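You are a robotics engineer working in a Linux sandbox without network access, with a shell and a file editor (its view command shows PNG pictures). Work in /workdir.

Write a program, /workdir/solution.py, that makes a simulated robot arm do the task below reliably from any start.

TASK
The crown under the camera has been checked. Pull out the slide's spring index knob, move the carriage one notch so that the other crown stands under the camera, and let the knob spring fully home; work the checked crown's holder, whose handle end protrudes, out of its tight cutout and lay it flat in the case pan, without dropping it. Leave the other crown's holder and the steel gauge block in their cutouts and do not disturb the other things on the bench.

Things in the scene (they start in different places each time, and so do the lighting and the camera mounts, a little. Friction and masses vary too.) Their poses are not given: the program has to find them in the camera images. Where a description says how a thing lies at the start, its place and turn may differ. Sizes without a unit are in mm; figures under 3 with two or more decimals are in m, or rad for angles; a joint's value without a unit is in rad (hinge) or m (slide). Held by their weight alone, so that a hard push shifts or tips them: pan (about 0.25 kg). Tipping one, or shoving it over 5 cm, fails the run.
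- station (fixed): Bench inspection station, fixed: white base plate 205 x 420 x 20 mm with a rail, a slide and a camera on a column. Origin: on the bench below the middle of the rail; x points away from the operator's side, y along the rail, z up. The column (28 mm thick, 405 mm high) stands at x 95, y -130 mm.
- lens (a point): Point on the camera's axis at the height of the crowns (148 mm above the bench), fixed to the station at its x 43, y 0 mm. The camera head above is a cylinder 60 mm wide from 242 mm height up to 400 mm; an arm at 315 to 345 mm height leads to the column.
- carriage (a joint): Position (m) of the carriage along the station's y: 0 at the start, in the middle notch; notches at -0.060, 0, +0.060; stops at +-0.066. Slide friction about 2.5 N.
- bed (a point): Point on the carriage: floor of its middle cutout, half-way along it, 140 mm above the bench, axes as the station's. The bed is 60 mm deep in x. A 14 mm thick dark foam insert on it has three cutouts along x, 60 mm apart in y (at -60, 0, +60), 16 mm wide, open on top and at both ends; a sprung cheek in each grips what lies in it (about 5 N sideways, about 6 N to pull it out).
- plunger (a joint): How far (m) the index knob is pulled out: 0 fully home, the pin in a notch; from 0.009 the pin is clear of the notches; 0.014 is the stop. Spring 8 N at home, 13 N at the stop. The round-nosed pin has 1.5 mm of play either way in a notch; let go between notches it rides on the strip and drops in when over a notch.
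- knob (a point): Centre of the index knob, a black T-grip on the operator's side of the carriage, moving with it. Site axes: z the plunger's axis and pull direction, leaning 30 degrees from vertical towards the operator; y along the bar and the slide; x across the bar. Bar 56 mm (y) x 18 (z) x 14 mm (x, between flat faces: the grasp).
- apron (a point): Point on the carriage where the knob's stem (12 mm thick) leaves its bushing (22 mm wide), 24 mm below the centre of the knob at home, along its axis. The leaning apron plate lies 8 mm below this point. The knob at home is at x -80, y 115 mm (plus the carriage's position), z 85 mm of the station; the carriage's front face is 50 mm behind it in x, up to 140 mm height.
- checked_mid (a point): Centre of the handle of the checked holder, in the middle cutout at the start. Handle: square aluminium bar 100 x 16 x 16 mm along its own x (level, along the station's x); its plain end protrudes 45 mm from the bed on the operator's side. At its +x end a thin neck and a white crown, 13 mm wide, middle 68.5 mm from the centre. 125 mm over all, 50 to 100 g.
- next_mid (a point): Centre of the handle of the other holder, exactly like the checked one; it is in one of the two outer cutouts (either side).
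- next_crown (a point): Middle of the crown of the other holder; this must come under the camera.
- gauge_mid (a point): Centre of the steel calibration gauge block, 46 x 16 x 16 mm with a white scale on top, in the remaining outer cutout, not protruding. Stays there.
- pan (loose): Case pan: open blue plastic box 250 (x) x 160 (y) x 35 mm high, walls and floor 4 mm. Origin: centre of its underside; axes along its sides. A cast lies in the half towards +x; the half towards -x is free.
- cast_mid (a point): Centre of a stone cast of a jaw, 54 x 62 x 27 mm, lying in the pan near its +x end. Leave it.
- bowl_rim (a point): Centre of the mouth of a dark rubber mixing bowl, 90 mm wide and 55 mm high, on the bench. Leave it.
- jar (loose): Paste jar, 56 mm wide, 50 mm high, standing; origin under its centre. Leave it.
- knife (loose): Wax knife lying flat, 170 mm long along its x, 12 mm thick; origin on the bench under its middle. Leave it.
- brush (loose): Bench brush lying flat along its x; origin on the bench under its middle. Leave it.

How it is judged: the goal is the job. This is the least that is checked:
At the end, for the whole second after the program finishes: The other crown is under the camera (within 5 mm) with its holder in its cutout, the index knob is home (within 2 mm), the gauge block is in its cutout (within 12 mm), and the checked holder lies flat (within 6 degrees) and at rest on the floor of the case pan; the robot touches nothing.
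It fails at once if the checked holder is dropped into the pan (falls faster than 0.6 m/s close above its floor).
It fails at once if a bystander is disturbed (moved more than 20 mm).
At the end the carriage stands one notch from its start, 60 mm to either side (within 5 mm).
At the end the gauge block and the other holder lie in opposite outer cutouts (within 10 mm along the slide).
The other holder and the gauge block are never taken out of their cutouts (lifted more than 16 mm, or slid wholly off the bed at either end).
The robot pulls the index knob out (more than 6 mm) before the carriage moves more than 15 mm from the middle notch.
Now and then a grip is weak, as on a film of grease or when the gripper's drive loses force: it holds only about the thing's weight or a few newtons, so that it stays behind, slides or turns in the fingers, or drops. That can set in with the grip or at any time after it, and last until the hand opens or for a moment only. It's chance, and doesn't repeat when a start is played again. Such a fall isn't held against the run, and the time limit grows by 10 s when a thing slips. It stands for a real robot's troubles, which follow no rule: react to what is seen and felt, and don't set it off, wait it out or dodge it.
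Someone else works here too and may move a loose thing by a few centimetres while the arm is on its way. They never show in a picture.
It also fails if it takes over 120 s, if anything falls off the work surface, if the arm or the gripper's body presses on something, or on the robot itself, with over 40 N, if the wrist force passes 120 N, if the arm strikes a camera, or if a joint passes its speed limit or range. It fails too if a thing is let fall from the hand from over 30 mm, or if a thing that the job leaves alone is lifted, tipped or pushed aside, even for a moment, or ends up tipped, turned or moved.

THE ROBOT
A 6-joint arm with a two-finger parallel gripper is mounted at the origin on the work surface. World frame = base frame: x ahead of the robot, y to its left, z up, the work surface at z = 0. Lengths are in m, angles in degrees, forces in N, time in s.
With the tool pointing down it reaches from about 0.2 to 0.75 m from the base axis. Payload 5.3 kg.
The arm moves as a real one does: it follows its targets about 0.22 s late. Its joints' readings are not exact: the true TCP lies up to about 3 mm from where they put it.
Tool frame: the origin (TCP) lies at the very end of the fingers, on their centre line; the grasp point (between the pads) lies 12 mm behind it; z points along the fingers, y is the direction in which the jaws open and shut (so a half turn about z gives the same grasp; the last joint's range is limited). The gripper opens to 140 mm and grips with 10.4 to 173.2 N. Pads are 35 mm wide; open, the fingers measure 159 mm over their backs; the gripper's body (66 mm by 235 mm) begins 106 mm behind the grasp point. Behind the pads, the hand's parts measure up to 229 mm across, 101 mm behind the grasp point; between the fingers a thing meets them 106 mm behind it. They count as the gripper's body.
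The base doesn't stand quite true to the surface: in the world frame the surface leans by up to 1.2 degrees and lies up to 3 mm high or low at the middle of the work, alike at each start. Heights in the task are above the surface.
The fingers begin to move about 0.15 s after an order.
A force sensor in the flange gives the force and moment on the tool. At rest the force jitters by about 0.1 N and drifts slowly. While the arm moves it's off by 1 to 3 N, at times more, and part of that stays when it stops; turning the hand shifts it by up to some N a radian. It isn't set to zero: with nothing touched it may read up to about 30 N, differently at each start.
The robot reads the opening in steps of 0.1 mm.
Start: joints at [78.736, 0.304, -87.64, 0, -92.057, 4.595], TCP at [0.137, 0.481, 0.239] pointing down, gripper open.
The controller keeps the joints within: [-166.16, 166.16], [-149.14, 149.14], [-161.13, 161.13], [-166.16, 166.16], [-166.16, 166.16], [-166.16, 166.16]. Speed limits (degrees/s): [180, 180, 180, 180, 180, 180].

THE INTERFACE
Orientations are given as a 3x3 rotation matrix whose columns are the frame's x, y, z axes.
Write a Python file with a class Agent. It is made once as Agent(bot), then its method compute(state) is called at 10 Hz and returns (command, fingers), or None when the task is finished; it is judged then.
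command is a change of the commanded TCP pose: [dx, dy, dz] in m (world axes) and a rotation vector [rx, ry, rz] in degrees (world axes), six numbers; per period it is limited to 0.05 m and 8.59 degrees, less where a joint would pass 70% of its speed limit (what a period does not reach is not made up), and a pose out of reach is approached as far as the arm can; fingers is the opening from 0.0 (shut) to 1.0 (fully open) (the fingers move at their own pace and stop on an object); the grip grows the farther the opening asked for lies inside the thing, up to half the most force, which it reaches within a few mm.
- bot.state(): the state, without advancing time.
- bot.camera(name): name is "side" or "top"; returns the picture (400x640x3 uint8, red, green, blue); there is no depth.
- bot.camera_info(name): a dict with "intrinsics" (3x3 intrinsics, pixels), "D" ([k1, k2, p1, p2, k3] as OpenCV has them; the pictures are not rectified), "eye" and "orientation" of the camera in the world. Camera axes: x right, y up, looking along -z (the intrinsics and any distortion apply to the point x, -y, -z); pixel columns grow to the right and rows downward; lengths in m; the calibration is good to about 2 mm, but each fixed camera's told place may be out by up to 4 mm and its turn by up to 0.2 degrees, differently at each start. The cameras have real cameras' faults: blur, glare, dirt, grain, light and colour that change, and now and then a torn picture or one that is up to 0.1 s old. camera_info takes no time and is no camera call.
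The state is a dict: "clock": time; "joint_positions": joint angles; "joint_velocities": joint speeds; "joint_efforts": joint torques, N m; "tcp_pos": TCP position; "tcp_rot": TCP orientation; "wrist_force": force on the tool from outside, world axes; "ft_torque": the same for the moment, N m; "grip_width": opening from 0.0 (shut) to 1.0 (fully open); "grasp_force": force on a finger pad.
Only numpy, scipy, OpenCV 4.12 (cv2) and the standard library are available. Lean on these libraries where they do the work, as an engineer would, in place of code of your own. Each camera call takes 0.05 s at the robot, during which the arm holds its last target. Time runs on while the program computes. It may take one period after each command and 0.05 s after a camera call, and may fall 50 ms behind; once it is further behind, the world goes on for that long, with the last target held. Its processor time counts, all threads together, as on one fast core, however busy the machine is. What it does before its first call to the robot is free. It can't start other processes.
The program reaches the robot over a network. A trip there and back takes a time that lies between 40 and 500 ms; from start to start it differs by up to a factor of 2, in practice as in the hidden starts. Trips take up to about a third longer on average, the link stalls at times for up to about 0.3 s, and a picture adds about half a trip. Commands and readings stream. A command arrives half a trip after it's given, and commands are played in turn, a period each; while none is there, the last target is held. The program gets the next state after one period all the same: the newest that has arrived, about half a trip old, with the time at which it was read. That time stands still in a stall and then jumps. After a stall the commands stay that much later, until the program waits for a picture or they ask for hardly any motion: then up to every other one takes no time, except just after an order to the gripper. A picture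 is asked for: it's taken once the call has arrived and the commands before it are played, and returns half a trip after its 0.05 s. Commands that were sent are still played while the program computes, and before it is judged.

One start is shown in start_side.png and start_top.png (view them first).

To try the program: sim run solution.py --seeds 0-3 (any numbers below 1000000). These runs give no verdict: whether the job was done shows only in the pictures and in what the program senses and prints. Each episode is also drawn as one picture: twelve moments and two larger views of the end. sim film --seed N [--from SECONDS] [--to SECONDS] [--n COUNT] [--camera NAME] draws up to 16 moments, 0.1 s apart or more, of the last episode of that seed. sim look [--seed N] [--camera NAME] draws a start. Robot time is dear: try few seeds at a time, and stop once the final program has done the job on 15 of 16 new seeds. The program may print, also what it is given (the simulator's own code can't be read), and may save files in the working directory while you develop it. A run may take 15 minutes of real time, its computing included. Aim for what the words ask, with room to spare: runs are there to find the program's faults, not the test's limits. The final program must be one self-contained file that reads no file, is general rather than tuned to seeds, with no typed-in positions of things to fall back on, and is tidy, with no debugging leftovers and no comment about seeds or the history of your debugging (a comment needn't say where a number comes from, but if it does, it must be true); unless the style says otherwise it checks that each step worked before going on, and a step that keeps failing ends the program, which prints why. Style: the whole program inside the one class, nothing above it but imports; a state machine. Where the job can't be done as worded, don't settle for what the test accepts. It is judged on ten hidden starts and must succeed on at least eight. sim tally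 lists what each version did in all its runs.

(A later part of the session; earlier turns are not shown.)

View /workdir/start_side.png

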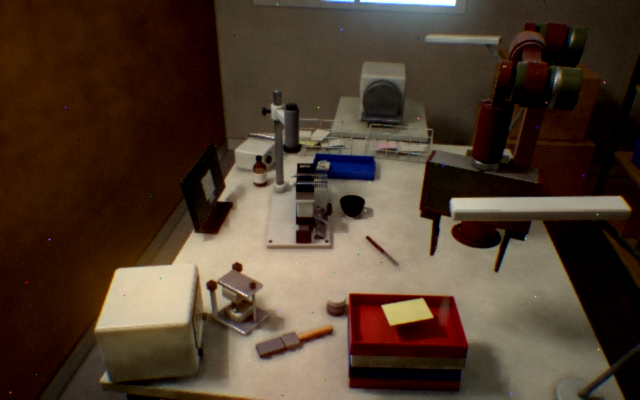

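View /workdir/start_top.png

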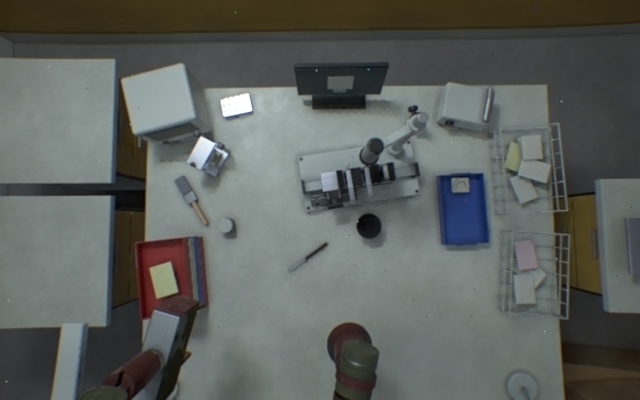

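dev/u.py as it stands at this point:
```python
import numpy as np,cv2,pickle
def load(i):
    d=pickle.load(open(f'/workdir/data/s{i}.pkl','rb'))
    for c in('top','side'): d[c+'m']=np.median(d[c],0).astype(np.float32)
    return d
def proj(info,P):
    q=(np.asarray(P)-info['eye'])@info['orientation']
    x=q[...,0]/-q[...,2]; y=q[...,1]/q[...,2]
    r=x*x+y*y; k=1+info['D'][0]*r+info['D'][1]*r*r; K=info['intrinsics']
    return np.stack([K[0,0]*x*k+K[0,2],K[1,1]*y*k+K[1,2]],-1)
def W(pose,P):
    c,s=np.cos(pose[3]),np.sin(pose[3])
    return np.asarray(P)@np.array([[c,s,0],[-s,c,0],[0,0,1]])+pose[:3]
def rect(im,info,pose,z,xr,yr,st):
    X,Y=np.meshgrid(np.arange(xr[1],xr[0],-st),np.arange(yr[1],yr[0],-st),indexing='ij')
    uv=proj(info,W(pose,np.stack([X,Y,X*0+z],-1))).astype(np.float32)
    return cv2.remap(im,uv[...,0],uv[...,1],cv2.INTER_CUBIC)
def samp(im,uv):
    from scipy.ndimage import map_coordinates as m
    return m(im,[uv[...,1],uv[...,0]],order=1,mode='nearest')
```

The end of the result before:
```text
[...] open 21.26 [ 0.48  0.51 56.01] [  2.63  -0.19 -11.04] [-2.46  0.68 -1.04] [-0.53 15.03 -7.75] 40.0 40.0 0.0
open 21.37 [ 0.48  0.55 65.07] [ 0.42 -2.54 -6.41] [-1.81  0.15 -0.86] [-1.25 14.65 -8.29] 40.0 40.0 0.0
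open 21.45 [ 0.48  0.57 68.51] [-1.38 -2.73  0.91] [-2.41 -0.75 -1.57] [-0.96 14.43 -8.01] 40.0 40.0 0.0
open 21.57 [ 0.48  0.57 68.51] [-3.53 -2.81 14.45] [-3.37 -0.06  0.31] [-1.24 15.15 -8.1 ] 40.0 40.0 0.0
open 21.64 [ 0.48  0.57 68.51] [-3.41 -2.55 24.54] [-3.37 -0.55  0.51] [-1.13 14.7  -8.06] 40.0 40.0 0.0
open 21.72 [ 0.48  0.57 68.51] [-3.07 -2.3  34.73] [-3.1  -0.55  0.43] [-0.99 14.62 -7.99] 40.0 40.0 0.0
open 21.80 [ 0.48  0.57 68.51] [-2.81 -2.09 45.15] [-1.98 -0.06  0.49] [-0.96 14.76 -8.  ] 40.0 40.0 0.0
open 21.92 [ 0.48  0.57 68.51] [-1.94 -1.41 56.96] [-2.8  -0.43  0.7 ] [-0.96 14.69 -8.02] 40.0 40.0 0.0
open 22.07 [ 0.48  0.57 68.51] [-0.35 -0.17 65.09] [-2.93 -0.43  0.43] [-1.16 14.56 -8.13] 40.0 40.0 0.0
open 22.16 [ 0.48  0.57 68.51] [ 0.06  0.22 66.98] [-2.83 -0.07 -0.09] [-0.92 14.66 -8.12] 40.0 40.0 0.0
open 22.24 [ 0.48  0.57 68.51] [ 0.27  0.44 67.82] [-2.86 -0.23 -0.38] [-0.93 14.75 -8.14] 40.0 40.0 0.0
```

```bash
cd /workdir; python3 - <<'E'
import pickle,numpy as np,cv2
log,pics=pickle.load(open('/workdir/data/exp.pkl','rb'))
o=[np.hstack([cv2.resize(p[2][100:320,220:470],None,fx=3,fy=3,interpolation=2),cv2.resize(p[3][80:300,240:490],None,fx=3,fy=3,interpolation=2)]) for p in pics[1:]]
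cv2.imwrite('/tmp/a.png',np.vstack(o)[...,::-1])
E
```

View /tmp/a.png

View /workdir/pics/film_17_5.png

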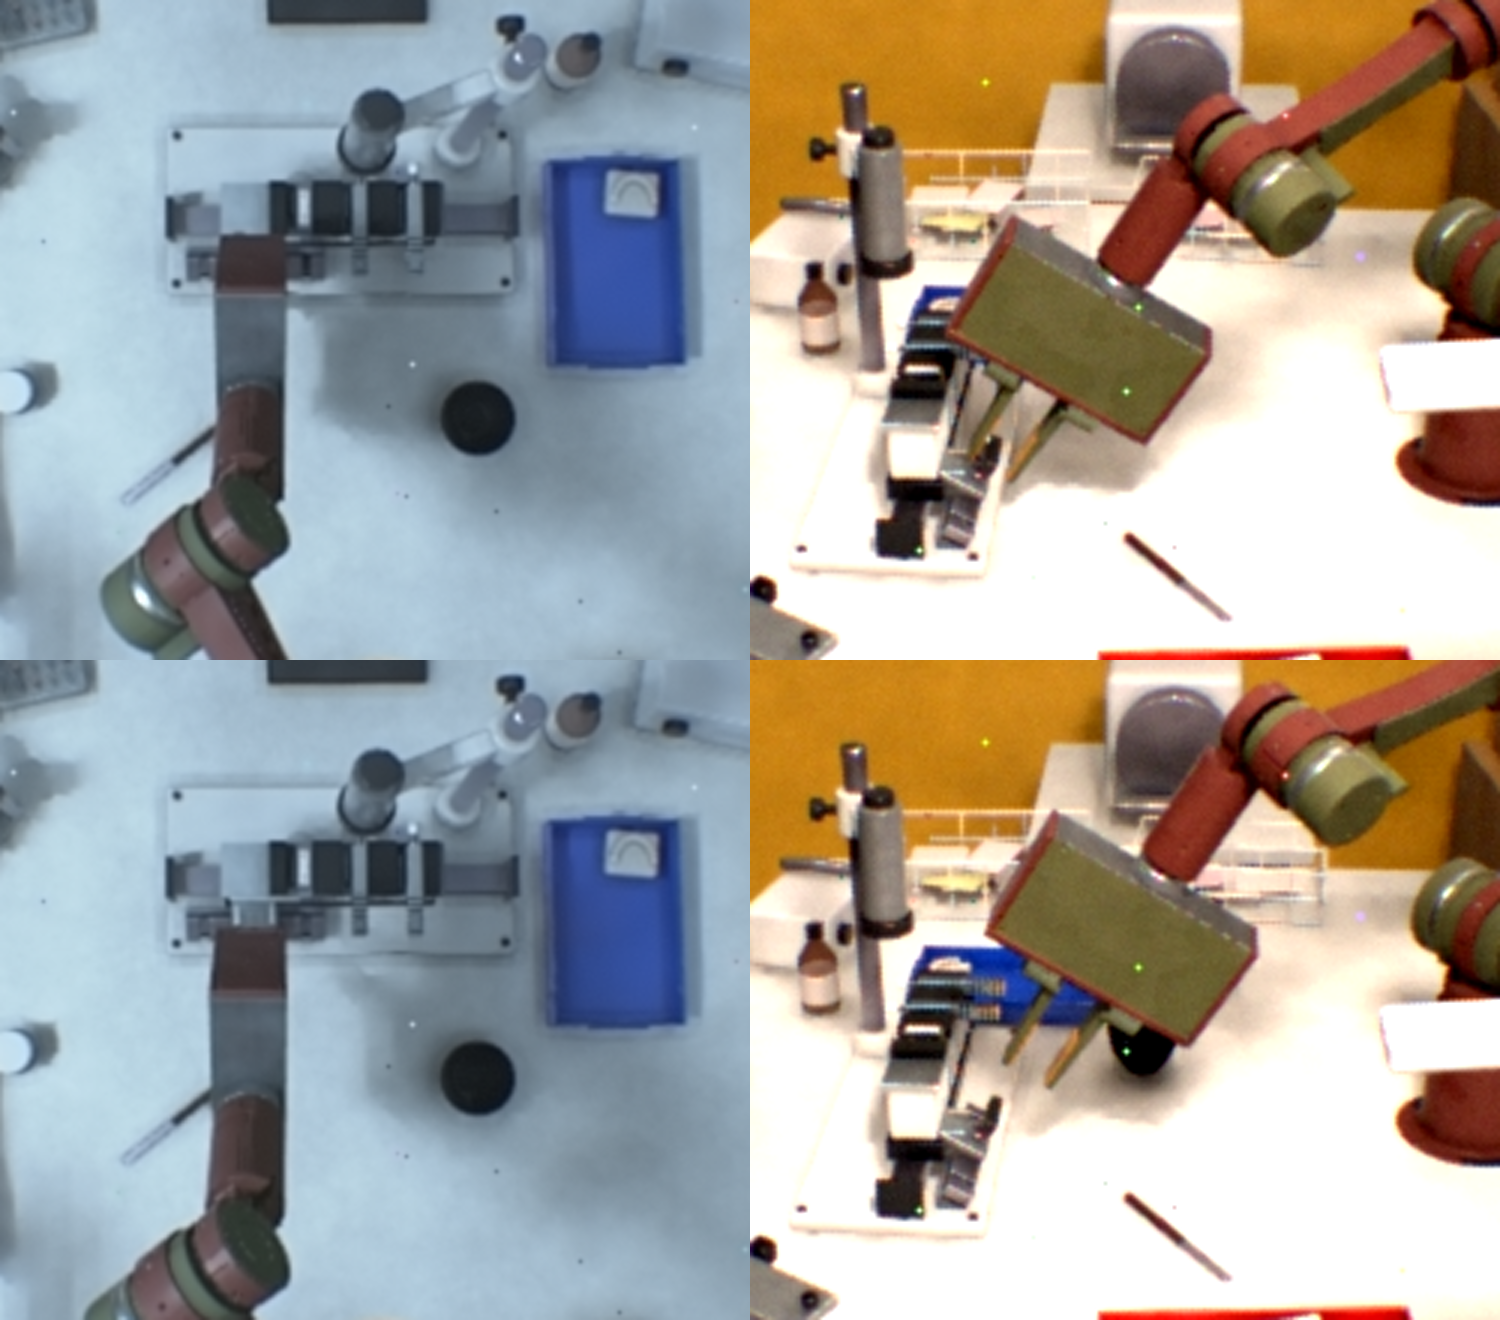

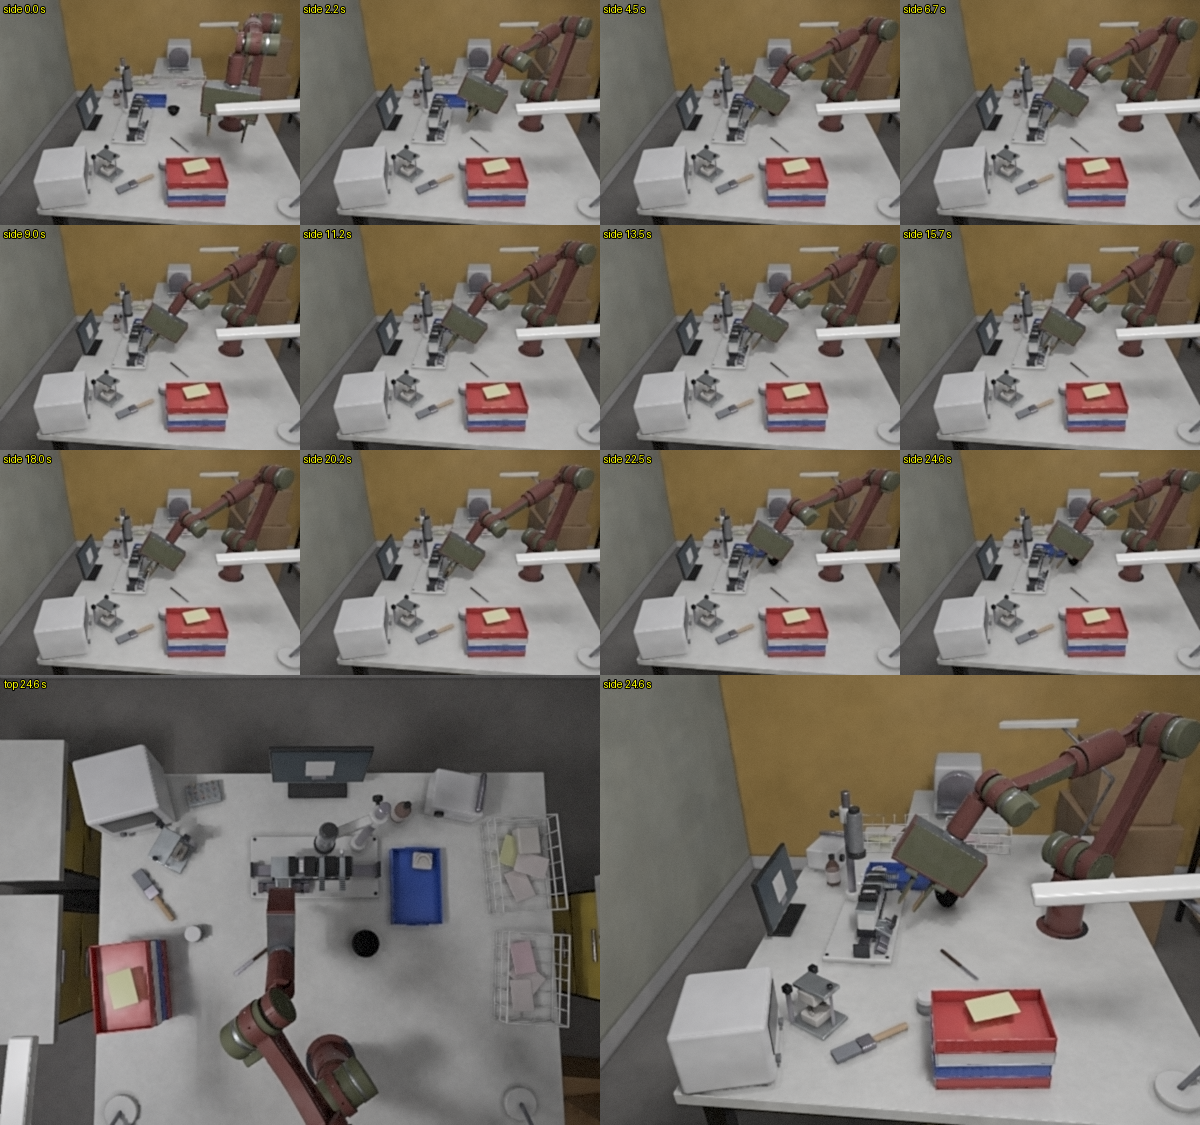

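```bash
cd /workdir; cat > solution.py <<'E'
import cv2
import numpy as np
from scipy import ndimage, optimize
from scipy.spatial.transform import Rotation


class Agent:
    """Indexes the slide by one notch and lays the checked holder in the case pan.

    A state machine: each state is a generator method that yields one arm command per
    period and returns the name of the next state. Lengths are in m, angles in rad.
    A frame is a pair (origin, rotation matrix) in the world.
    """

    PERIOD = 0.1
    FULL_OPENING = 0.140
    UP = np.array([0.0, 0.0, 1.0])
    MAX_TRIES = 4

    # The station, in its own frame.
    NOTCH = 0.060
    KNOB = np.array([-0.080, 0.115, 0.085])
    KNOB_AXIS = np.array([-0.5, 0.0, np.sqrt(0.75)])
    KNOB_THICKNESS = 0.014
    KNOB_HALF_HEIGHT = 0.009
    KNOB_PULL = 0.012
    BED_HEIGHT = 0.140
    FOAM_HEIGHT = 0.154
    FOAM_SPAN = (-0.0875, 0.0975)
    SCREWS = np.array([[x, y, 0.021] for x in (-0.069, 0.110) for y in (-0.1845, 0.2095)])

    # The holder and the pan.
    HOLDER_WIDTH = 0.016
    HANDLE_LENGTH = 0.100
    CROWN_LENGTH = 0.025
    HANDLE_END_X = -0.075
    HOLDER_GRIP_X = -0.057
    TIP_CLEARANCE = 0.003
    PAN_HALF = np.array([0.125, 0.080])
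    PAN_HEIGHT = 0.035
    PAN_WALL = 0.004
    CARRY_HEIGHT = 0.180
    SHOW_PITCH = np.radians(20)

    def __init__(self, bot):
        self.bot = bot
        self.cam = bot.camera_info("top")
        self.now = bot.state()
        self.pos = np.array(self.now["tcp_pos"])
        self.rot = np.array(self.now["tcp_rot"])
        self.opening = self.FULL_OPENING
        self.tries = {}

        self.seen_station = None    # the station's frame as the camera has it
        self.station = None         # the same, corrected by touch
        self.goal = None            # carriage position that brings the other crown under the camera
        self.carriage = 0.0
        self.knob_home = None       # height of the seated knob's top along its axis
        self.knob_out = 0.0
        self.pan = None

        self.states = {state.__name__: state for state in (
            self.survey, self.touch_knob, self.grip_knob, self.pull_knob, self.slide,
            self.seat_knob, self.release_knob, self.grip_holder, self.extract,
            self.carry, self.lay_down, self.release_holder, self.inspect)}
        self.running = self.survey()

    def compute(self, state):
        self.now = state
        while True:
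            try:
                return next(self.running), self.opening / self.FULL_OPENING
            except StopIteration as finished:
                if finished.value in ("done", "failed"):
                    return None
                self.running = self.states[finished.value]()

    def report(self, text):
        print(f"{self.now['clock']:5.1f} s: {text}")

    def retry(self, state, why):
        """The state to go on with after a setback, or "failed" if it keeps happening."""
        self.tries[why] = self.tries.get(why, 0) + 1
        if self.tries[why] >= self.MAX_TRIES:
            self.report(f"giving up: {why}")
            return "failed"
        self.report(f"{why}; going to {state}")
        return state

    # ------------------------------------------------------------------ states

    def survey(self):
        """Find the station, the side of the other holder and the pan."""
        yield from self.hold(1)
        picture = self.look()
        self.seen_station = self.find_station(picture)
        if self.seen_station is None:
            return self.retry("survey", "station not found")
        side = self.other_holder_side(picture)
        if side == 0:
            return self.retry("survey", "cannot tell the other holder from the gauge block")
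        if not self.find_pan(picture):
            return self.retry("survey", "pan not found")
        self.find_cast(picture)
        self.background = picture
        self.station = self.seen_station
        self.goal = -side * self.NOTCH
        self.report(f"station at {self.station[0][:2].round(3)}, pan at {self.pan[0][:2].round(3)}, "
                    f"carriage goal {self.goal:+.3f}")
        self.opening = 0.0
        knob, axis, hand = self.knob_pose()
        yield from self.move(knob + 0.060 * axis, hand, speed=0.25)
        return "touch_knob"

    def touch_knob(self):
        """Feel for the knob's top with shut fingers: the first time to correct the
        station's frame, later to learn how far the knob stands out."""
        knob, axis, hand = self.knob_pose()
        first = self.knob_home is None
        top = knob + self.KNOB_HALF_HEIGHT * axis
        self.opening = 0.0
        yield from self.move(top + 0.040 * axis, hand)
        yield from self.move(top + (0.008 if first else 0.013) * axis, speed=0.04)
        yield from self.settle()
        contact = yield from self.feel(-axis, 0.019)
        yield from self.move(self.pos + 0.008 * axis, speed=0.04)
        if contact is None:
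            yield from self.move(top + 0.050 * axis)
            return self.retry("touch_knob", "knob not felt")
        height = (contact - top) @ axis
        if first:
            self.knob_home = True
            self.station = (self.station[0] + height * axis, self.station[1])
            self.report(f"knob top {height * 1e3:.1f}")
            return "grip_knob"
        self.knob_out = height if height > 0.002 else 0.0
        if self.knob_out == 0.0 and abs(self.carriage - self.goal) < 0.003:
            yield from self.move(top + 0.050 * axis)
            return "grip_holder"
        return "grip_knob"

    def grip_knob(self):
        knob, axis, hand = self.knob_pose()
        across = hand[:, 1]
        self.opening = 0.042
        yield from self.hold(4)
        yield from self.move(knob + (self.knob_out - 0.012) * axis, hand, speed=0.03)
        yield from self.settle()
        if not (yield from self.grip(self.KNOB_THICKNESS)):
            self.opening = 0.042
            yield from self.hold(5)
            return self.retry("grip_knob", "knob not between the fingers")
        offset = (self.tcp() - knob) @ across
        self.station = (self.station[0] + offset * across, self.station[1])
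        self.report(f"knob across {offset * 1e3:.1f}")
        # Where the hand would be with the knob home and the carriage in the middle notch.
        self.hand_zero = self.tcp() - self.knob_out * axis - self.carriage * hand[:, 0]
        return "pull_knob"

    def pull_knob(self):
        yield from self.drive_knob(self.carriage, self.KNOB_PULL, speed=0.012)
        if not self.knob_taut():
            return self.retry("release_knob", "knob slipped while being pulled")
        return "slide"

    def slide(self):
        for _ in range(3):
            slipped = yield from self.drive_knob(self.goal, self.KNOB_PULL, speed=0.02,
                                                 until=lambda: not self.knob_taut())
            if slipped or not self.knob_taut():
                return self.retry("release_knob", "knob slipped while sliding")
            self.carriage = self.find_carriage(self.look())
            self.report(f"carriage {self.carriage * 1e3:.1f}")
            if abs(self.carriage - self.goal) < 0.0015:
                return "seat_knob"
            along = self.station[1][:, 1]
            self.hand_zero += ((self.tcp() - self.hand_zero) @ along - self.carriage) * along
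        return self.retry("release_knob", "carriage does not reach the notch")

    def seat_knob(self):
        """Ease the knob down. The spring keeps pulling only if the pin enters the notch."""
        for out in (0.007, 0.002):
            yield from self.drive_knob(self.goal, out, speed=0.012, tolerance=0.0015)
            if not self.knob_taut():
                return self.retry("release_knob", "pin not felt entering the notch")
        self.seated = True
        return "release_knob"

    def release_knob(self):
        _, axis, _ = self.knob_pose()
        self.opening = 0.042
        yield from self.hold(5)
        self.carriage = self.find_carriage(self.look())
        self.report(f"carriage {self.carriage * 1e3:.1f}")
        if abs(self.carriage) < 0.001:
            self.knob_out = 0.0
            return "grip_knob"
        yield from self.move(self.pos + 0.060 * axis, speed=0.08)
        if getattr(self, "seated", False) and abs(self.carriage - self.goal) < 0.003:
            return "grip_holder"
        self.seated = False
        return "touch_knob"

    def grip_holder(self):
        hand = self.hand_down(self.station[1])
        z = self.BED_HEIGHT + self.TIP_CLEARANCE
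        self.opening = 0.044
        yield from self.move(self.at(self.station, [-0.110, self.carriage, z + 0.050]), hand)
        yield from self.move(self.at(self.station, [self.HOLDER_GRIP_X - 0.004, self.carriage, z + 0.028]), speed=0.08)
        yield from self.move(self.at(self.station, [self.HOLDER_GRIP_X, self.carriage, z]), speed=0.03)
        yield from self.settle()
        if not (yield from self.grip(self.HOLDER_WIDTH)):
            return "failed"
        return "extract"

    def extract(self):
        """Draw the holder out along its length until its crown is clear of the bed."""
        back = -self.station[1][:, 0]
        start = self.pos.copy()
        yield from self.move(start + 0.060 * back + 0.001 * self.UP, speed=0.03, until=self.hand_empty)
        yield from self.move(start + 0.095 * back + 0.030 * self.UP, speed=0.07, until=self.hand_empty)
        if self.hand_empty():
            self.opening = 0.044
            yield from self.move(self.pos + 0.040 * self.UP)
            return self.retry("grip_holder", "holder stayed behind")
        return "carry"

    def carry(self):
        yield from self.move(*self.show_pose(), speed=0.18, until=self.hand_empty)
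        yield from self.settle()
        self.find_pan(self.look())
        self.report(f"pan at {self.pan[0][:2].round(3)}")
        return "lay_down"

    def lay_down(self):
        ahead = self.HANDLE_END_X + self.HANDLE_LENGTH + self.CROWN_LENGTH - self.HOLDER_GRIP_X
        tip = np.mean(self.free_span) + (self.HANDLE_LENGTH + self.CROWN_LENGTH) / 2
        spot = self.at(self.pan, [tip - ahead, 0, self.PAN_WALL + self.TIP_CLEARANCE + self.station[0][2]])
        yield from self.move(spot + 0.060 * self.UP, self.hand_down(self.pan[1]), speed=0.12)
        yield from self.move(spot + 0.012 * self.UP, speed=0.06)
        yield from self.settle()
        contact = yield from self.feel(-self.UP, 0.026)
        self.report(f"floor {contact} {(contact - spot)[2] * 1e3:.1f}")
        yield from self.move(self.pos + 0.002 * self.UP)
        self.look(1)
        return "release_holder"

    def release_holder(self):
        self.opening = 0.040
        yield from self.hold(6)
        yield from self.move(self.pos + 0.070 * self.UP, speed=0.08)
        return "inspect"

    def inspect(self):
        yield from self.move(*self.clear_pose(), speed=0.2)
        yield from self.settle()
        self.look()
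        return "done"

    # ------------------------------------------------------------------ poses

    @staticmethod
    def frame(x, y, yaw):
        return np.array([x, y, 0.0]), Rotation.from_euler("z", yaw).as_matrix()

    @staticmethod
    def at(frame, points):
        return frame[0] + np.asarray(points) @ frame[1].T

    @staticmethod
    def yaw(frame):
        return np.arctan2(frame[1][1, 0], frame[1][0, 0])

    @staticmethod
    def hand_down(axes, pitch=0.0):
        """Fingers down and jaws along the y of axes; pitch swings the fingertips towards +x."""
        return axes @ Rotation.from_euler("y", -pitch).as_matrix() @ np.diag([1.0, -1.0, -1.0])

    def knob_pose(self):
        """Centre of the seated knob, its pull direction and the hand's orientation for it."""
        axis, along = self.station[1] @ self.KNOB_AXIS, self.station[1][:, 1]
        centre = self.at(self.station, self.KNOB) + self.carriage * along
        return centre, axis, np.column_stack([along, np.cross(along, axis), -axis])

    def show_pose(self):
        """Hand pose in which the camera sees the held holder against the pan's free floor."""
        floor = self.at(self.pan, [self.free_span[0] + 0.015, -0.010, 0.0])
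        return self.on_ray(floor, self.CARRY_HEIGHT), self.hand_down(self.pan[1], self.SHOW_PITCH)

    def clear_pose(self):
        """Hand pose on the robot's side of the pan that leaves the work in the camera's view."""
        pos = self.at(self.pan, [-0.170, -0.030, self.CARRY_HEIGHT])
        return pos, self.hand_down(self.pan[1], self.SHOW_PITCH)

    # ------------------------------------------------------------------ motion and touch

    def tcp(self):
        return np.array(self.now["tcp_pos"])

    def force(self):
        """Force on the tool since the last tare."""
        return self.now["wrist_force"] - self.force_zero

    def width(self):
        return self.now["grip_width"] * self.FULL_OPENING

    def hand_empty(self):
        return self.width() < 0.010

    def knob_taut(self):
        return self.force() @ self.knob_pose()[1] < -4.0

    def hold(self, periods):
        for _ in range(periods):
            yield np.zeros(6)

    def settle(self):
        """Wait until the commands under way are played and the arm stands still."""
        start = self.now["clock"]
        yield from self.hold(6)
        for _ in range(10):
            before, clock = self.tcp(), self.now["clock"]
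            yield from self.hold(2)
            fresh = self.now["clock"] > max(clock + 0.1, start + 0.7)
            if fresh and np.linalg.norm(self.tcp() - before) < 0.0003:
                return

    def tare(self):
        readings = []
        for _ in range(3):
            readings.append(self.now["wrist_force"])
            yield from self.hold(1)
        self.force_zero = np.mean(readings, axis=0)

    def move(self, pos, rot=None, speed=0.12, until=None, eased=True):
        """Straight move at the given mean speed. True if until() cut it short."""
        shift = pos - self.pos
        turn = np.zeros(3) if rot is None else Rotation.from_matrix(rot @ self.rot.T).as_rotvec()
        seconds = max(np.linalg.norm(shift) / speed, np.linalg.norm(turn) / 0.8, self.PERIOD)
        done = np.linspace(0, 1, int(np.ceil(seconds / self.PERIOD)) + 1)
        for part in np.diff(done ** 2 * (3 - 2 * done) if eased else done):
            if until is not None and until():
                return True
            self.pos = self.pos + part * shift
            self.rot = Rotation.from_rotvec(part * turn).as_matrix() @ self.rot
            yield np.r_[part * shift, np.degrees(part * turn)]
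        return False

    def feel(self, direction, distance):
        """Creep until something resists. Returns the TCP at the contact, or None."""
        yield from self.tare()
        touched = yield from self.move(self.pos + distance * direction, speed=0.003, eased=False,
                                       until=lambda: self.force() @ direction < -3.0)
        return self.tcp() if touched else None

    def grip(self, size):
        """Close slowly, centre the hand on the first pad's touch, then squeeze.
        True if something of the given size is held."""
        across = self.rot[:, 1]
        yield from self.tare()
        self.opening = min(self.opening, size + 0.016)
        while self.opening > size - 0.002:
            push = self.force() @ across
            if abs(push) > 1.8:
                gap = np.sign(push) * max(self.width() - size, 0.0) / 2
                self.opening = self.width() + 0.002
                yield from self.move(self.pos + ((self.tcp() - self.pos) @ across + gap) * across, speed=0.02)
                yield from self.settle()
                break
            self.opening -= 0.0008
            yield from self.hold(1)
        self.opening = size - 0.008
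        yield from self.settle()
        return abs(self.width() - size) < 0.003

    def drive_knob(self, carriage, out, speed, tolerance=0.0008, until=None):
        """Bring the held knob to a carriage position and a pull, making up for the arm's
        give. True if until() cut it short."""
        _, axis, hand = self.knob_pose()
        free = np.column_stack([hand[:, 0], axis])
        for _ in range(3):
            error = np.array([carriage, out]) - (self.tcp() - self.hand_zero) @ free
            if np.abs(error).max() < tolerance:
                break
            if (yield from self.move(self.pos + free @ error, speed=speed, until=until)):
                return True
            yield from self.settle()
        return False

    # ------------------------------------------------------------------ vision

    def look(self, count=3):
        """Median of a few top pictures, which rejects a torn one."""
        return np.median([self.bot.camera("top") for _ in range(count)], axis=0).astype(np.float32)

    def on_ray(self, points, height):
        """The points at the given height that the camera sees in line with the given ones."""
        ray = np.asarray(points) - self.cam["eye"]
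        return self.cam["eye"] + ray * (height - self.cam["eye"][2]) / ray[..., 2:]

    def sample(self, image, points):
        """The image's values at an array (rows, columns, 3) of world points."""
        p = (points - self.cam["eye"]) @ self.cam["orientation"]
        x, y = -p[..., 0] / p[..., 2], p[..., 1] / p[..., 2]
        r2 = x * x + y * y
        k1, k2, p1, p2, k3 = self.cam["D"]
        radial = 1 + r2 * (k1 + r2 * (k2 + r2 * k3))
        matrix = self.cam["intrinsics"]
        u = matrix[0, 0] * (x * radial + 2 * p1 * x * y + p2 * (r2 + 2 * x * x)) + matrix[0, 2]
        v = matrix[1, 1] * (y * radial + 2 * p2 * x * y + p1 * (r2 + 2 * y * y)) + matrix[1, 2]
        return cv2.remap(image, u.astype(np.float32), v.astype(np.float32), cv2.INTER_CUBIC,
                         borderMode=cv2.BORDER_REPLICATE)

    @staticmethod
    def grid(x_range, y_range, z, step):
        """Level grid of points: rows along x, columns along y."""
        x, y = np.meshgrid(*(np.arange(a, b + step / 2, step) for a, b in (x_range, y_range)), indexing="ij")
        return np.stack([x, y, np.full_like(x, z)], axis=-1)

    @staticmethod
    def log_grey(picture):
        return np.log(picture.mean(axis=2) + 8)

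    @staticmethod
    def peak(scores):
        """Best score and its (row, column), to a fraction of a cell."""
        index = np.array(np.unravel_index(scores.argmax(), scores.shape))
        padded = np.pad(scores, 1, mode="edge")
        row, col = index + 1
        lines = padded[row - 1:row + 2, col], padded[row, col - 1:col + 2]
        return scores.max(), index + [(c - a) / (2 * (2 * b - a - c) + 1e-9) for a, b, c in lines]

    def match_foam(self, grey, frame, reach, step):
        """Match quality and (x, y) in the frame of the dark foam with its three bright cutouts."""
        half = np.array([0.042, 0.112])
        x, y, _ = np.moveaxis(self.grid((-half[0], half[0]), (-half[1], half[1]), 0, step), -1, 0)
        depth = np.min([0.030 - abs(x), y - self.FOAM_SPAN[0], self.FOAM_SPAN[1] - y,
                        abs(y) - 0.008, abs(abs(y) - self.NOTCH) - 0.008], axis=0)
        template = -np.tanh(depth / 0.003).astype(np.float32)
        x_max, y_max = half + reach
        view = self.sample(grey, self.at(frame, self.grid((-x_max, x_max), (-y_max, y_max), self.FOAM_HEIGHT, step)))
        quality, cell = self.peak(cv2.matchTemplate(view, template, cv2.TM_CCOEFF_NORMED))
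        return quality, cell * step - reach

    def find_station(self, picture):
        """The station's frame: its place from the foam, its turn from the plate's screws."""
        grey = self.log_grey(picture)
        matches = []
        for yaw in np.radians(np.arange(-36, 37, 4)):
            area = self.frame(0.55, 0.0, yaw)
            quality, place = self.match_foam(grey, area, np.array([0.24, 0.36]), 0.003)
            matches.append((quality, *self.at(area, [*place, 0])[:2], yaw))
        rough = np.array(max(matches)[1:])

        spots = ndimage.gaussian_filter(grey, 0.8) - ndimage.gaussian_filter(grey, 2.5)
        shifts = self.grid((-0.009, 0.009), (-0.009, 0.009), 0, 0.0005).reshape(-1, 1, 3)

        def screw_brightness(yaw):
            screws = self.at(self.frame(*rough[:2], yaw), self.SCREWS)
            return self.sample(spots, screws + shifts).mean(axis=1).min()

        yaw = min(rough[2] + np.radians(np.arange(-5, 5.1, 0.5)), key=screw_brightness)
        screws = optimize.minimize_scalar(screw_brightness, bounds=(yaw - 0.01, yaw + 0.01), options={"xatol": 3e-4})
        area = self.frame(*rough[:2], screws.x)
        quality, place = self.match_foam(grey, area, np.array([0.01, 0.01]), 0.001)
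        if quality < 0.55 or screws.fun > -0.08:
            return None
        return self.at(area, [*place, 0]), area[1]

    def find_carriage(self, picture):
        return self.match_foam(self.log_grey(picture), self.seen_station, np.array([0.003, 0.070]), 0.001)[1][1]

    def other_holder_side(self, picture):
        """+1 or -1: the outer cutout with the other holder; 0 if the picture does not tell."""
        grey = self.log_grey(picture)

        def strip(y, x_range):
            points = self.grid(x_range, (y - 0.005, y + 0.005), self.FOAM_HEIGHT, 0.001)
            return self.sample(grey, self.at(self.seen_station, points))

        def grooves(y):
            handle = strip(y, (-0.082, -0.036))
            return (handle - ndimage.gaussian_filter1d(handle, 2, axis=0))[10:-10].std()

        def gap(y):
            return strip(y, (-0.010, 0.010)).mean() - strip(y, (-0.029, -0.025)).mean()

        # On the -y side a handle's grooves show against the plain plate, as the middle one's do.
        # The gauge block is bright in its middle and ends short of the bed's edge.
        vote = np.log(0.55 * grooves(0) / grooves(-self.NOTCH)) + 2 * (gap(-self.NOTCH) - gap(self.NOTCH))
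        self.vote = vote
        return int(np.sign(vote)) if abs(vote) > 0.3 else 0

    @staticmethod
    def blueness(picture):
        """1 on the pan, 0 on anything grey or white, whatever the colour of the light."""
        blue = np.log((picture[..., 2] + 8) / (picture[..., :2].mean(axis=2) + 8))
        blue = ndimage.gaussian_filter(blue - np.median(blue[100:300, 160:480]), 0.5)
        return np.clip(2 * blue / np.percentile(blue, 99.5) - 0.4, 0, 1).astype(np.float32)

    def pan_corners(self, frame):
        return self.at(frame, [[sx * self.PAN_HALF[0], sy * self.PAN_HALF[1], z]
                               for sx in (-1, 1) for sy in (-1, 1) for z in (0, self.PAN_HEIGHT)])

    @staticmethod
    def outline(points, grid, step):
        """Mask on a level grid of the convex hull of points given in the grid's frame."""
        cells = (points[:, 1::-1] - grid[0, 0, 1::-1]) / step
        mask = np.zeros(grid.shape[:2], np.uint8)
        cv2.fillConvexPoly(mask, cv2.convexHull(np.round(cells * 16).astype(np.int32)), 1, shift=4)
        return mask

    def find_pan(self, picture):
        """Update the pan's frame (x away from the robot); the arm may hide a part of it."""
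        blue, step = self.blueness(picture), 0.002
        if self.pan is None:
            bench = self.grid((0.1, 0.9), (-0.7, 0.7), 0.0, 2 * step)
            labels, count = ndimage.label(self.sample(blue, bench) > 0.5)
            if count == 0:
                return False
            blob = bench[labels == 1 + np.bincount(labels.ravel())[1:].argmax()]
            centre, size, angle = cv2.minAreaRect(blob[:, :2].astype(np.float32))
            yaw = np.radians(angle + 90 * (size[1] > size[0]))
            guess = (*centre, (yaw + np.pi / 2) % np.pi - np.pi / 2)
        else:
            guess = (*self.pan[0][:2], self.yaw(self.pan))

        reach = 0.070
        around = self.grid((-0.17, 0.17), (-0.17, 0.17), 0.0, step)
        view = self.sample(blue, self.grid(*[(c - 0.17 - reach, c + 0.17 + reach) for c in guess[:2]], 0.0, step))
        fits = []
        for yaw in guess[2] + np.radians(np.arange(-21, 21.1, 1.5)):
            pan = self.frame(*guess[:2], yaw)
            shape = self.outline(self.on_ray(self.pan_corners(pan), 0.0) - pan[0], around, step).astype(np.float32)
            edge = cv2.GaussianBlur(shape, (0, 0), 0.7) - cv2.GaussianBlur(shape, (0, 0), 3)
            template = edge / edge[edge > 0].sum() + shape / shape.sum()
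            quality, cell = self.peak(cv2.matchTemplate(view, template, cv2.TM_CCORR))
            fits.append((quality, *(guess[:2] + cell * step - reach), yaw))
        quality, *pose = max(fits)
        self.pan_quality = quality
        if quality > 0.6:
            self.pan = self.frame(*pose)
        return quality > 0.6

    def find_cast(self, picture):
        """Note the stretch of the pan's floor, along its x, that the cast leaves free."""
        x_max, y_max = self.PAN_HALF - 2 * self.PAN_WALL
        floor = self.grid((-x_max, x_max), (-y_max, y_max), 0.015, 0.002)
        cast = ndimage.binary_opening(self.sample(self.blueness(picture), self.at(self.pan, floor)) < 0.5,
                                      np.ones((9, 9)))
        wall = self.PAN_HALF[0] - self.PAN_WALL
        points = floor[cast]
        self.cast = points[:, :2].min(axis=0), points[:, :2].max(axis=0)
        low, high = self.cast[0][0], self.cast[1][0]
        self.free_span = (-wall, low) if low + high > 0 else (high, wall)
E
cat > dev/v.py <<'E'
import sys,time;sys.path.insert(0,'/workdir')
from u import *
from solution import Agent
class B:
    def __init__(s,d):s.d=d
    def camera_info(s,n):return s.d[n+'_info']
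    def state(s):return s.d['state']
P=np.load('poses.npy'); L=[-1,1,1,-1,-1,-1,1,1,-1,1,-1,-1,1,-1,1,-1];o=[]
for i in range(16):
    d=load(i);a=Agent(B(d));t=time.time();im=d['topm']
    s=a.seen_station=a.find_station(im);t1=time.time();side=a.other_holder_side(im);a.find_pan(im);a.find_cast(im)
    print(i,((s[0]-W(P[i],[0,-.0125,0]))*1e3).round(1),'%.2f'%np.degrees(a.yaw(s)-P[i][3]),side==L[i],'%.2f'%a.vote,'c %.1f'%(a.find_carriage(im)*1e3),a.pan[0].round(3),'%.1f %.2f'%(np.degrees(a.yaw(a.pan)),a.pan_quality),np.round(a.cast,3).ravel(),'%.2f %.2f'%(t1-t,time.time()-t1))
    r=a.sample(im,a.at(a.pan,a.grid((-.15,.15),(-.11,.11),0,.001))).clip(0,255).astype(np.uint8)
    for p in (a.on_ray(a.pan_corners(a.pan),0)-a.pan[0])@a.pan[1]: cv2.circle(r,(int(p[1]*1e3+110),int(p[0]*1e3+150)),1,(255,0,0),-1)
    o.append(r[::-1,::-1,::-1])
cv2.imwrite('/tmp/a.png',np.vstack([np.hstack(o[:8]),np.hstack(o[8:])]))
E
cd dev; python3 v.py
```

View /tmp/a.png

```text
0 [1.3 0.2 0. ] 0.29 True -1.35 c -0.0 [ 0.491 -0.371  0.   ] 1.6 1.49 [ 0.053 -0.038  0.113  0.03 ] 0.07 0.07
1 [ 2.9 -0.5  0. ] -0.09 True 1.13 c -0.0 [ 0.591 -0.355  0.   ] -2.9 1.46 [ 0.053 -0.046  0.109  0.018] 0.06 0.07
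2 [-1.4  1.7  0. ] -0.01 True 2.48 c 0.0 [ 0.413 -0.328  0.   ] 5.5 1.44 [ 0.057 -0.054  0.113  0.014] 0.06 0.08
3 [0. 1. 0.] 0.01 True -2.25 c -0.0 [ 0.57  -0.383  0.   ] 4.2 1.50 [ 0.057 -0.046  0.117  0.024] 0.06 0.08
4 [ 3. -0.  0.] 0.04 True -1.30 c -0.0 [ 0.562 -0.386  0.   ] 11.3 1.39 [ 0.049 -0.024  0.109  0.042] 0.06 0.08
5 [0.9 0.5 0. ] 0.12 True -1.65 c 0.0 [ 0.556 -0.288  0.   ] 0.0 1.45 [ 0.057 -0.06   0.113  0.006] 0.06 0.07
6 [2.8 1.3 0. ] 0.12 True 2.19 c 0.0 [ 0.444 -0.319  0.   ] -8.1 1.41 [ 0.057 -0.036  0.115  0.03 ] 0.06 0.07
7 [-4.5  0.3  0. ] 0.09 True 3.25 c -0.0 [ 0.534 -0.296  0.   ] 8.7 1.40 [ 0.059 -0.004  0.117  0.064] 0.06 0.07
8 [2.7 0.1 0. ] -0.26 True -1.35 c -0.0 [ 0.508 -0.404  0.   ] 2.7 1.43 [ 0.055 -0.024  0.113  0.04 ] 0.06 0.07
9 [-0.1 -0.   0. ] 0.00 True 2.24 c -0.0 [ 0.509 -0.341  0.   ] 5.7 1.48 [ 0.055 -0.018  0.111  0.05 ] 0.07 0.07
10 [2.6 0.9 0. ] -0.16 True -1.45 c -0.0 [ 0.51  -0.363  0.   ] 7.1 1.45 [ 0.051 -0.008  0.109  0.06 ] 0.06 0.07
11 [1.9 0.8 0. ] -0.08 True -1.10 c 0.0 [ 0.611 -0.374  0.   ] 1.5 1.45 [ 0.057 -0.03   0.113  0.032] 0.07 0.08
12 [-1.3  0.1  0. ] 0.08 True 3.37 c 0.0 [ 0.619 -0.324  0.   ] 12.3 1.60 [ 0.053 -0.058  0.111  0.01 ] 0.06 0.07
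13 [-1.8  1.5  0. ] -0.21 True -1.61 c -0.0 [ 0.494 -0.315  0.   ] -10.5 1.47 [ 0.059 -0.032  0.117  0.034] 0.06 0.07
14 [-1.5 -0.4  0. ] -0.13 True 2.04 c 0.0 [ 0.561 -0.334  0.   ] 4.4 1.41 [ 0.061 -0.046  0.117  0.024] 0.06 0.07
15 [ 1.1 -0.6  0. ] 0.10 True -2.02 c -0.0 [ 0.471 -0.376  0.   ] -7.1 1.47 [ 0.059 -0.008  0.117  0.062] 0.06 0.07
```

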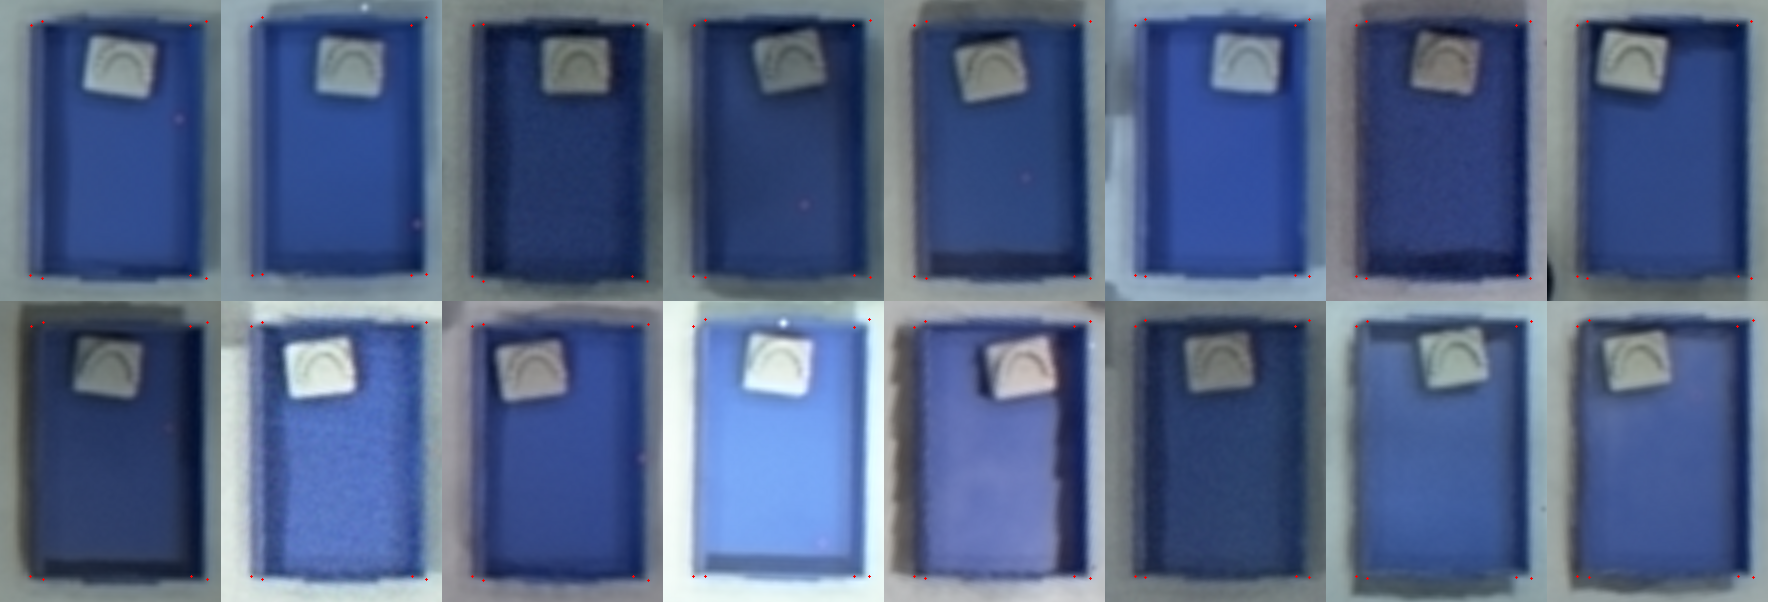

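```bash
cd /workdir; python3 - <<'E'
s=open('solution.py').read()
a=s.index('        def screw_brightness(yaw):'); b=s.index('    def find_carriage')
s=s[:a]+'''        def screw_spots(yaw):
            screws = self.at(self.frame(*rough[:2], yaw), self.SCREWS)
            return self.sample(spots, screws + shifts).mean(axis=1)

        yaw = min(rough[2] + np.radians(np.arange(-5, 5.1, 0.5)), key=lambda a: screw_spots(a).min())
        fit = optimize.minimize_scalar(lambda a: screw_spots(a).min(), bounds=(yaw - 0.01, yaw + 0.01),
                                       options={"xatol": 3e-4})
        plate = self.frame(*(rough[:2] + shifts[screw_spots(fit.x).argmin(), 0, :2]), fit.x)
        quality, place = self.match_foam(grey, plate, np.array([0.003, 0.008]), 0.001)
        if quality < 0.55 or fit.fun > -0.08:
            return None
        return self.at(plate, [0, place[1], 0]), plate[1]

'''+s[b:]
s=s.replace('''"""The station's frame: its place from the foam, its turn from the plate's screws."""''','''"""The station's frame: roughly from the foam, finely from the plate's four screws,
        and along the rail from the middle cutout."""''').replace('(-0.009, 0.009), (-0.009, 0.009)','(-0.011, 0.011), (-0.011, 0.011)')
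open('solution.py','w').write(s)
E
cat > dev/harness.py <<'E'

_Base=Agent
import pickle,time
class _Bot:
    def __init__(s,b,a): s.b=b;s.a=a
    def __getattr__(s,n): return getattr(s.b,n)
class Agent(_Base):
    def __init__(s,bot):
        s.log=[];s.pics=[];s.msgs=[];super().__init__(bot)
    def look(s,*a):
        p=super().look(*a); s.pics.append((s.running.__name__,s.now,p.astype(np.uint8),{k:v for k,v in s.__dict__.items() if k not in('log','pics','bot','states','running','background','msgs','now')})); return p
    def inject(s,r): return r
    def compute(s,st):
        try: r=super().compute(st)
        except Exception:
            import traceback;print(traceback.format_exc());r=None
        if r is None:
            n='/workdir/data/r_%d.pkl'%time.time_ns();pickle.dump((s.log,s.pics),open(n,'wb'));print('LOG',n)
        else:
            r=s.inject(r)
            s.log.append((s.running.__name__,st,s.pos.copy(),r[1]*.14,getattr(s,'force_zero',0)))
        return r
E
cat > dev/run.sh <<'E'
#!/bin/bash
# run.sh seeds [extra file]
cd /workdir; cat solution.py dev/harness.py $2 > dev/t.py; sim run dev/t.py --seeds $1 > dev/out.txt
python3 - <<'P'
import re,os
for l in open('dev/out.txt'):
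    m=re.match(r'seed (\d+):',l)
    if m:s=m[1]
    if 'LOG' in l: os.rename(l.split()[-1],f'data/r{s}.pkl')
    else: print(l,end='')
P
E
chmod +x dev/run.sh
cat > dev/show.py <<'E'
import pickle,numpy as np,sys
np.set_printoptions(precision=1,suppress=True,linewidth=200,sign=' ',floatmode='fixed')
log,pics=pickle.load(open(f'/workdir/data/r{sys.argv[1]}.pkl','rb'))
o,R=pics[-1][3]['station'];n=int(sys.argv[3]) if len(sys.argv)>3 else 2
for t,s,p,w,f0 in log[::n]:
    if t not in sys.argv[2].split(','):continue
    if 'knob' in t or t=='slide': B=np.array([[.866,0,.5],[0,1,0],[-.5,0,.866]])@R.T;k=o+R@[-.08,.115,.085]
    else: B=R.T;k=o
    print(t,'%.1f'%s['clock'],B@(p-k)*1e3,B@(s['tcp_pos']-k)*1e3,B@(s['wrist_force']-f0),'%.1f %.1f %.1f'%(w*1e3,s['grip_width']*140,s['grasp_force']))
E
(cd dev; python3 v.py | cut -c1-50); dev/run.sh 1-2
```

```text
0 [-0.5  0.4  0. ] 0.29 True -1.28 c 0.0 [ 0.491 -
1 [ 0.4 -1.2  0. ] -0.09 True 1.90 c 0.0 [ 0.591 -
2 [-0.5  1.6  0. ] -0.01 True 2.36 c 0.0 [ 0.413 -
3 [-0.2  1.   0. ] 0.01 True -2.24 c -0.0 [ 0.57  
4 [0.1 0.2 0. ] 0.04 True -0.81 c 0.0 [ 0.562 -0.3
5 [0.4 0.5 0. ] 0.12 True -1.60 c 0.0 [ 0.556 -0.2
6 [0.5 1.2 0. ] 0.12 True 2.20 c -0.0 [ 0.444 -0.3
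7 [-0.4  0.2  0. ] 0.09 True 3.39 c -0.0 [ 0.534 -
8 [ 0.5 -0.3  0. ] -0.26 True -1.50 c 0.0 [ 0.508 
9 [-0.4 -0.1  0. ] 0.00 True 2.25 c 0.0 [ 0.509 -0
10 [0.  1.1 0. ] -0.16 True -1.32 c 0.0 [ 0.51  -0
11 [-0.1  1.   0. ] -0.08 True -1.16 c 0.0 [ 0.611
12 [ 0.1 -0.   0. ] 0.08 True 3.42 c 0.0 [ 0.619 -
13 [-0.1  1.5  0. ] -0.21 True -1.58 c -0.0 [ 0.49
14 [-0.6 -0.2  0. ] -0.13 True 2.11 c 0.0 [ 0.561 
15 [ 0.3 -0.5  0. ] 0.10 True -1.97 c 0.0 [ 0.471 
seed 1: ran (59.53 s, 0.15 s of it while the program computed)
  peaks (forces smoothed over 0.04 s; joint_speed as a share of its limit): {'wrist_N': 33.46, 'joint_speed': 0.39}
  printed:
      0.0 s: station at [0.621 0.026], pan at [ 0.591 -0.355], carriage goal -0.060
      9.8 s: knob top -2.4
     15.9 s: knob across 6.8
     25.6 s: carriage -59.3
     29.9 s: carriage -60.6
     45.1 s: pan at [ 0.593 -0.355]
     53.1 s: floor [ 0.51439251 -0.35145427  0.01163771] 3.3
seed 2: ran (63.33 s, 0.17 s of it while the program computed)
  peaks (forces smoothed over 0.04 s; joint_speed as a share of its limit): {'wrist_N': 31.3, 'joint_speed': 0.35}
  printed:
      0.0 s: station at [0.626 0.121], pan at [ 0.413 -0.328], carriage goal -0.060
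      9.4 s: knob top 0.5
     15.1 s: knob across -0.7
     24.7 s: carriage -59.6
     30.1 s: carriage -59.3
     48.0 s: pan at [ 0.414 -0.328]
     55.8 s: floor [ 0.3382032  -0.33498034  0.0130104 ] 5.9
seed 1 drawn, picture: /workdir/pics/film_19_1.png
seed 2 drawn, picture: /workdir/pics/film_19_2.png
2 run
```

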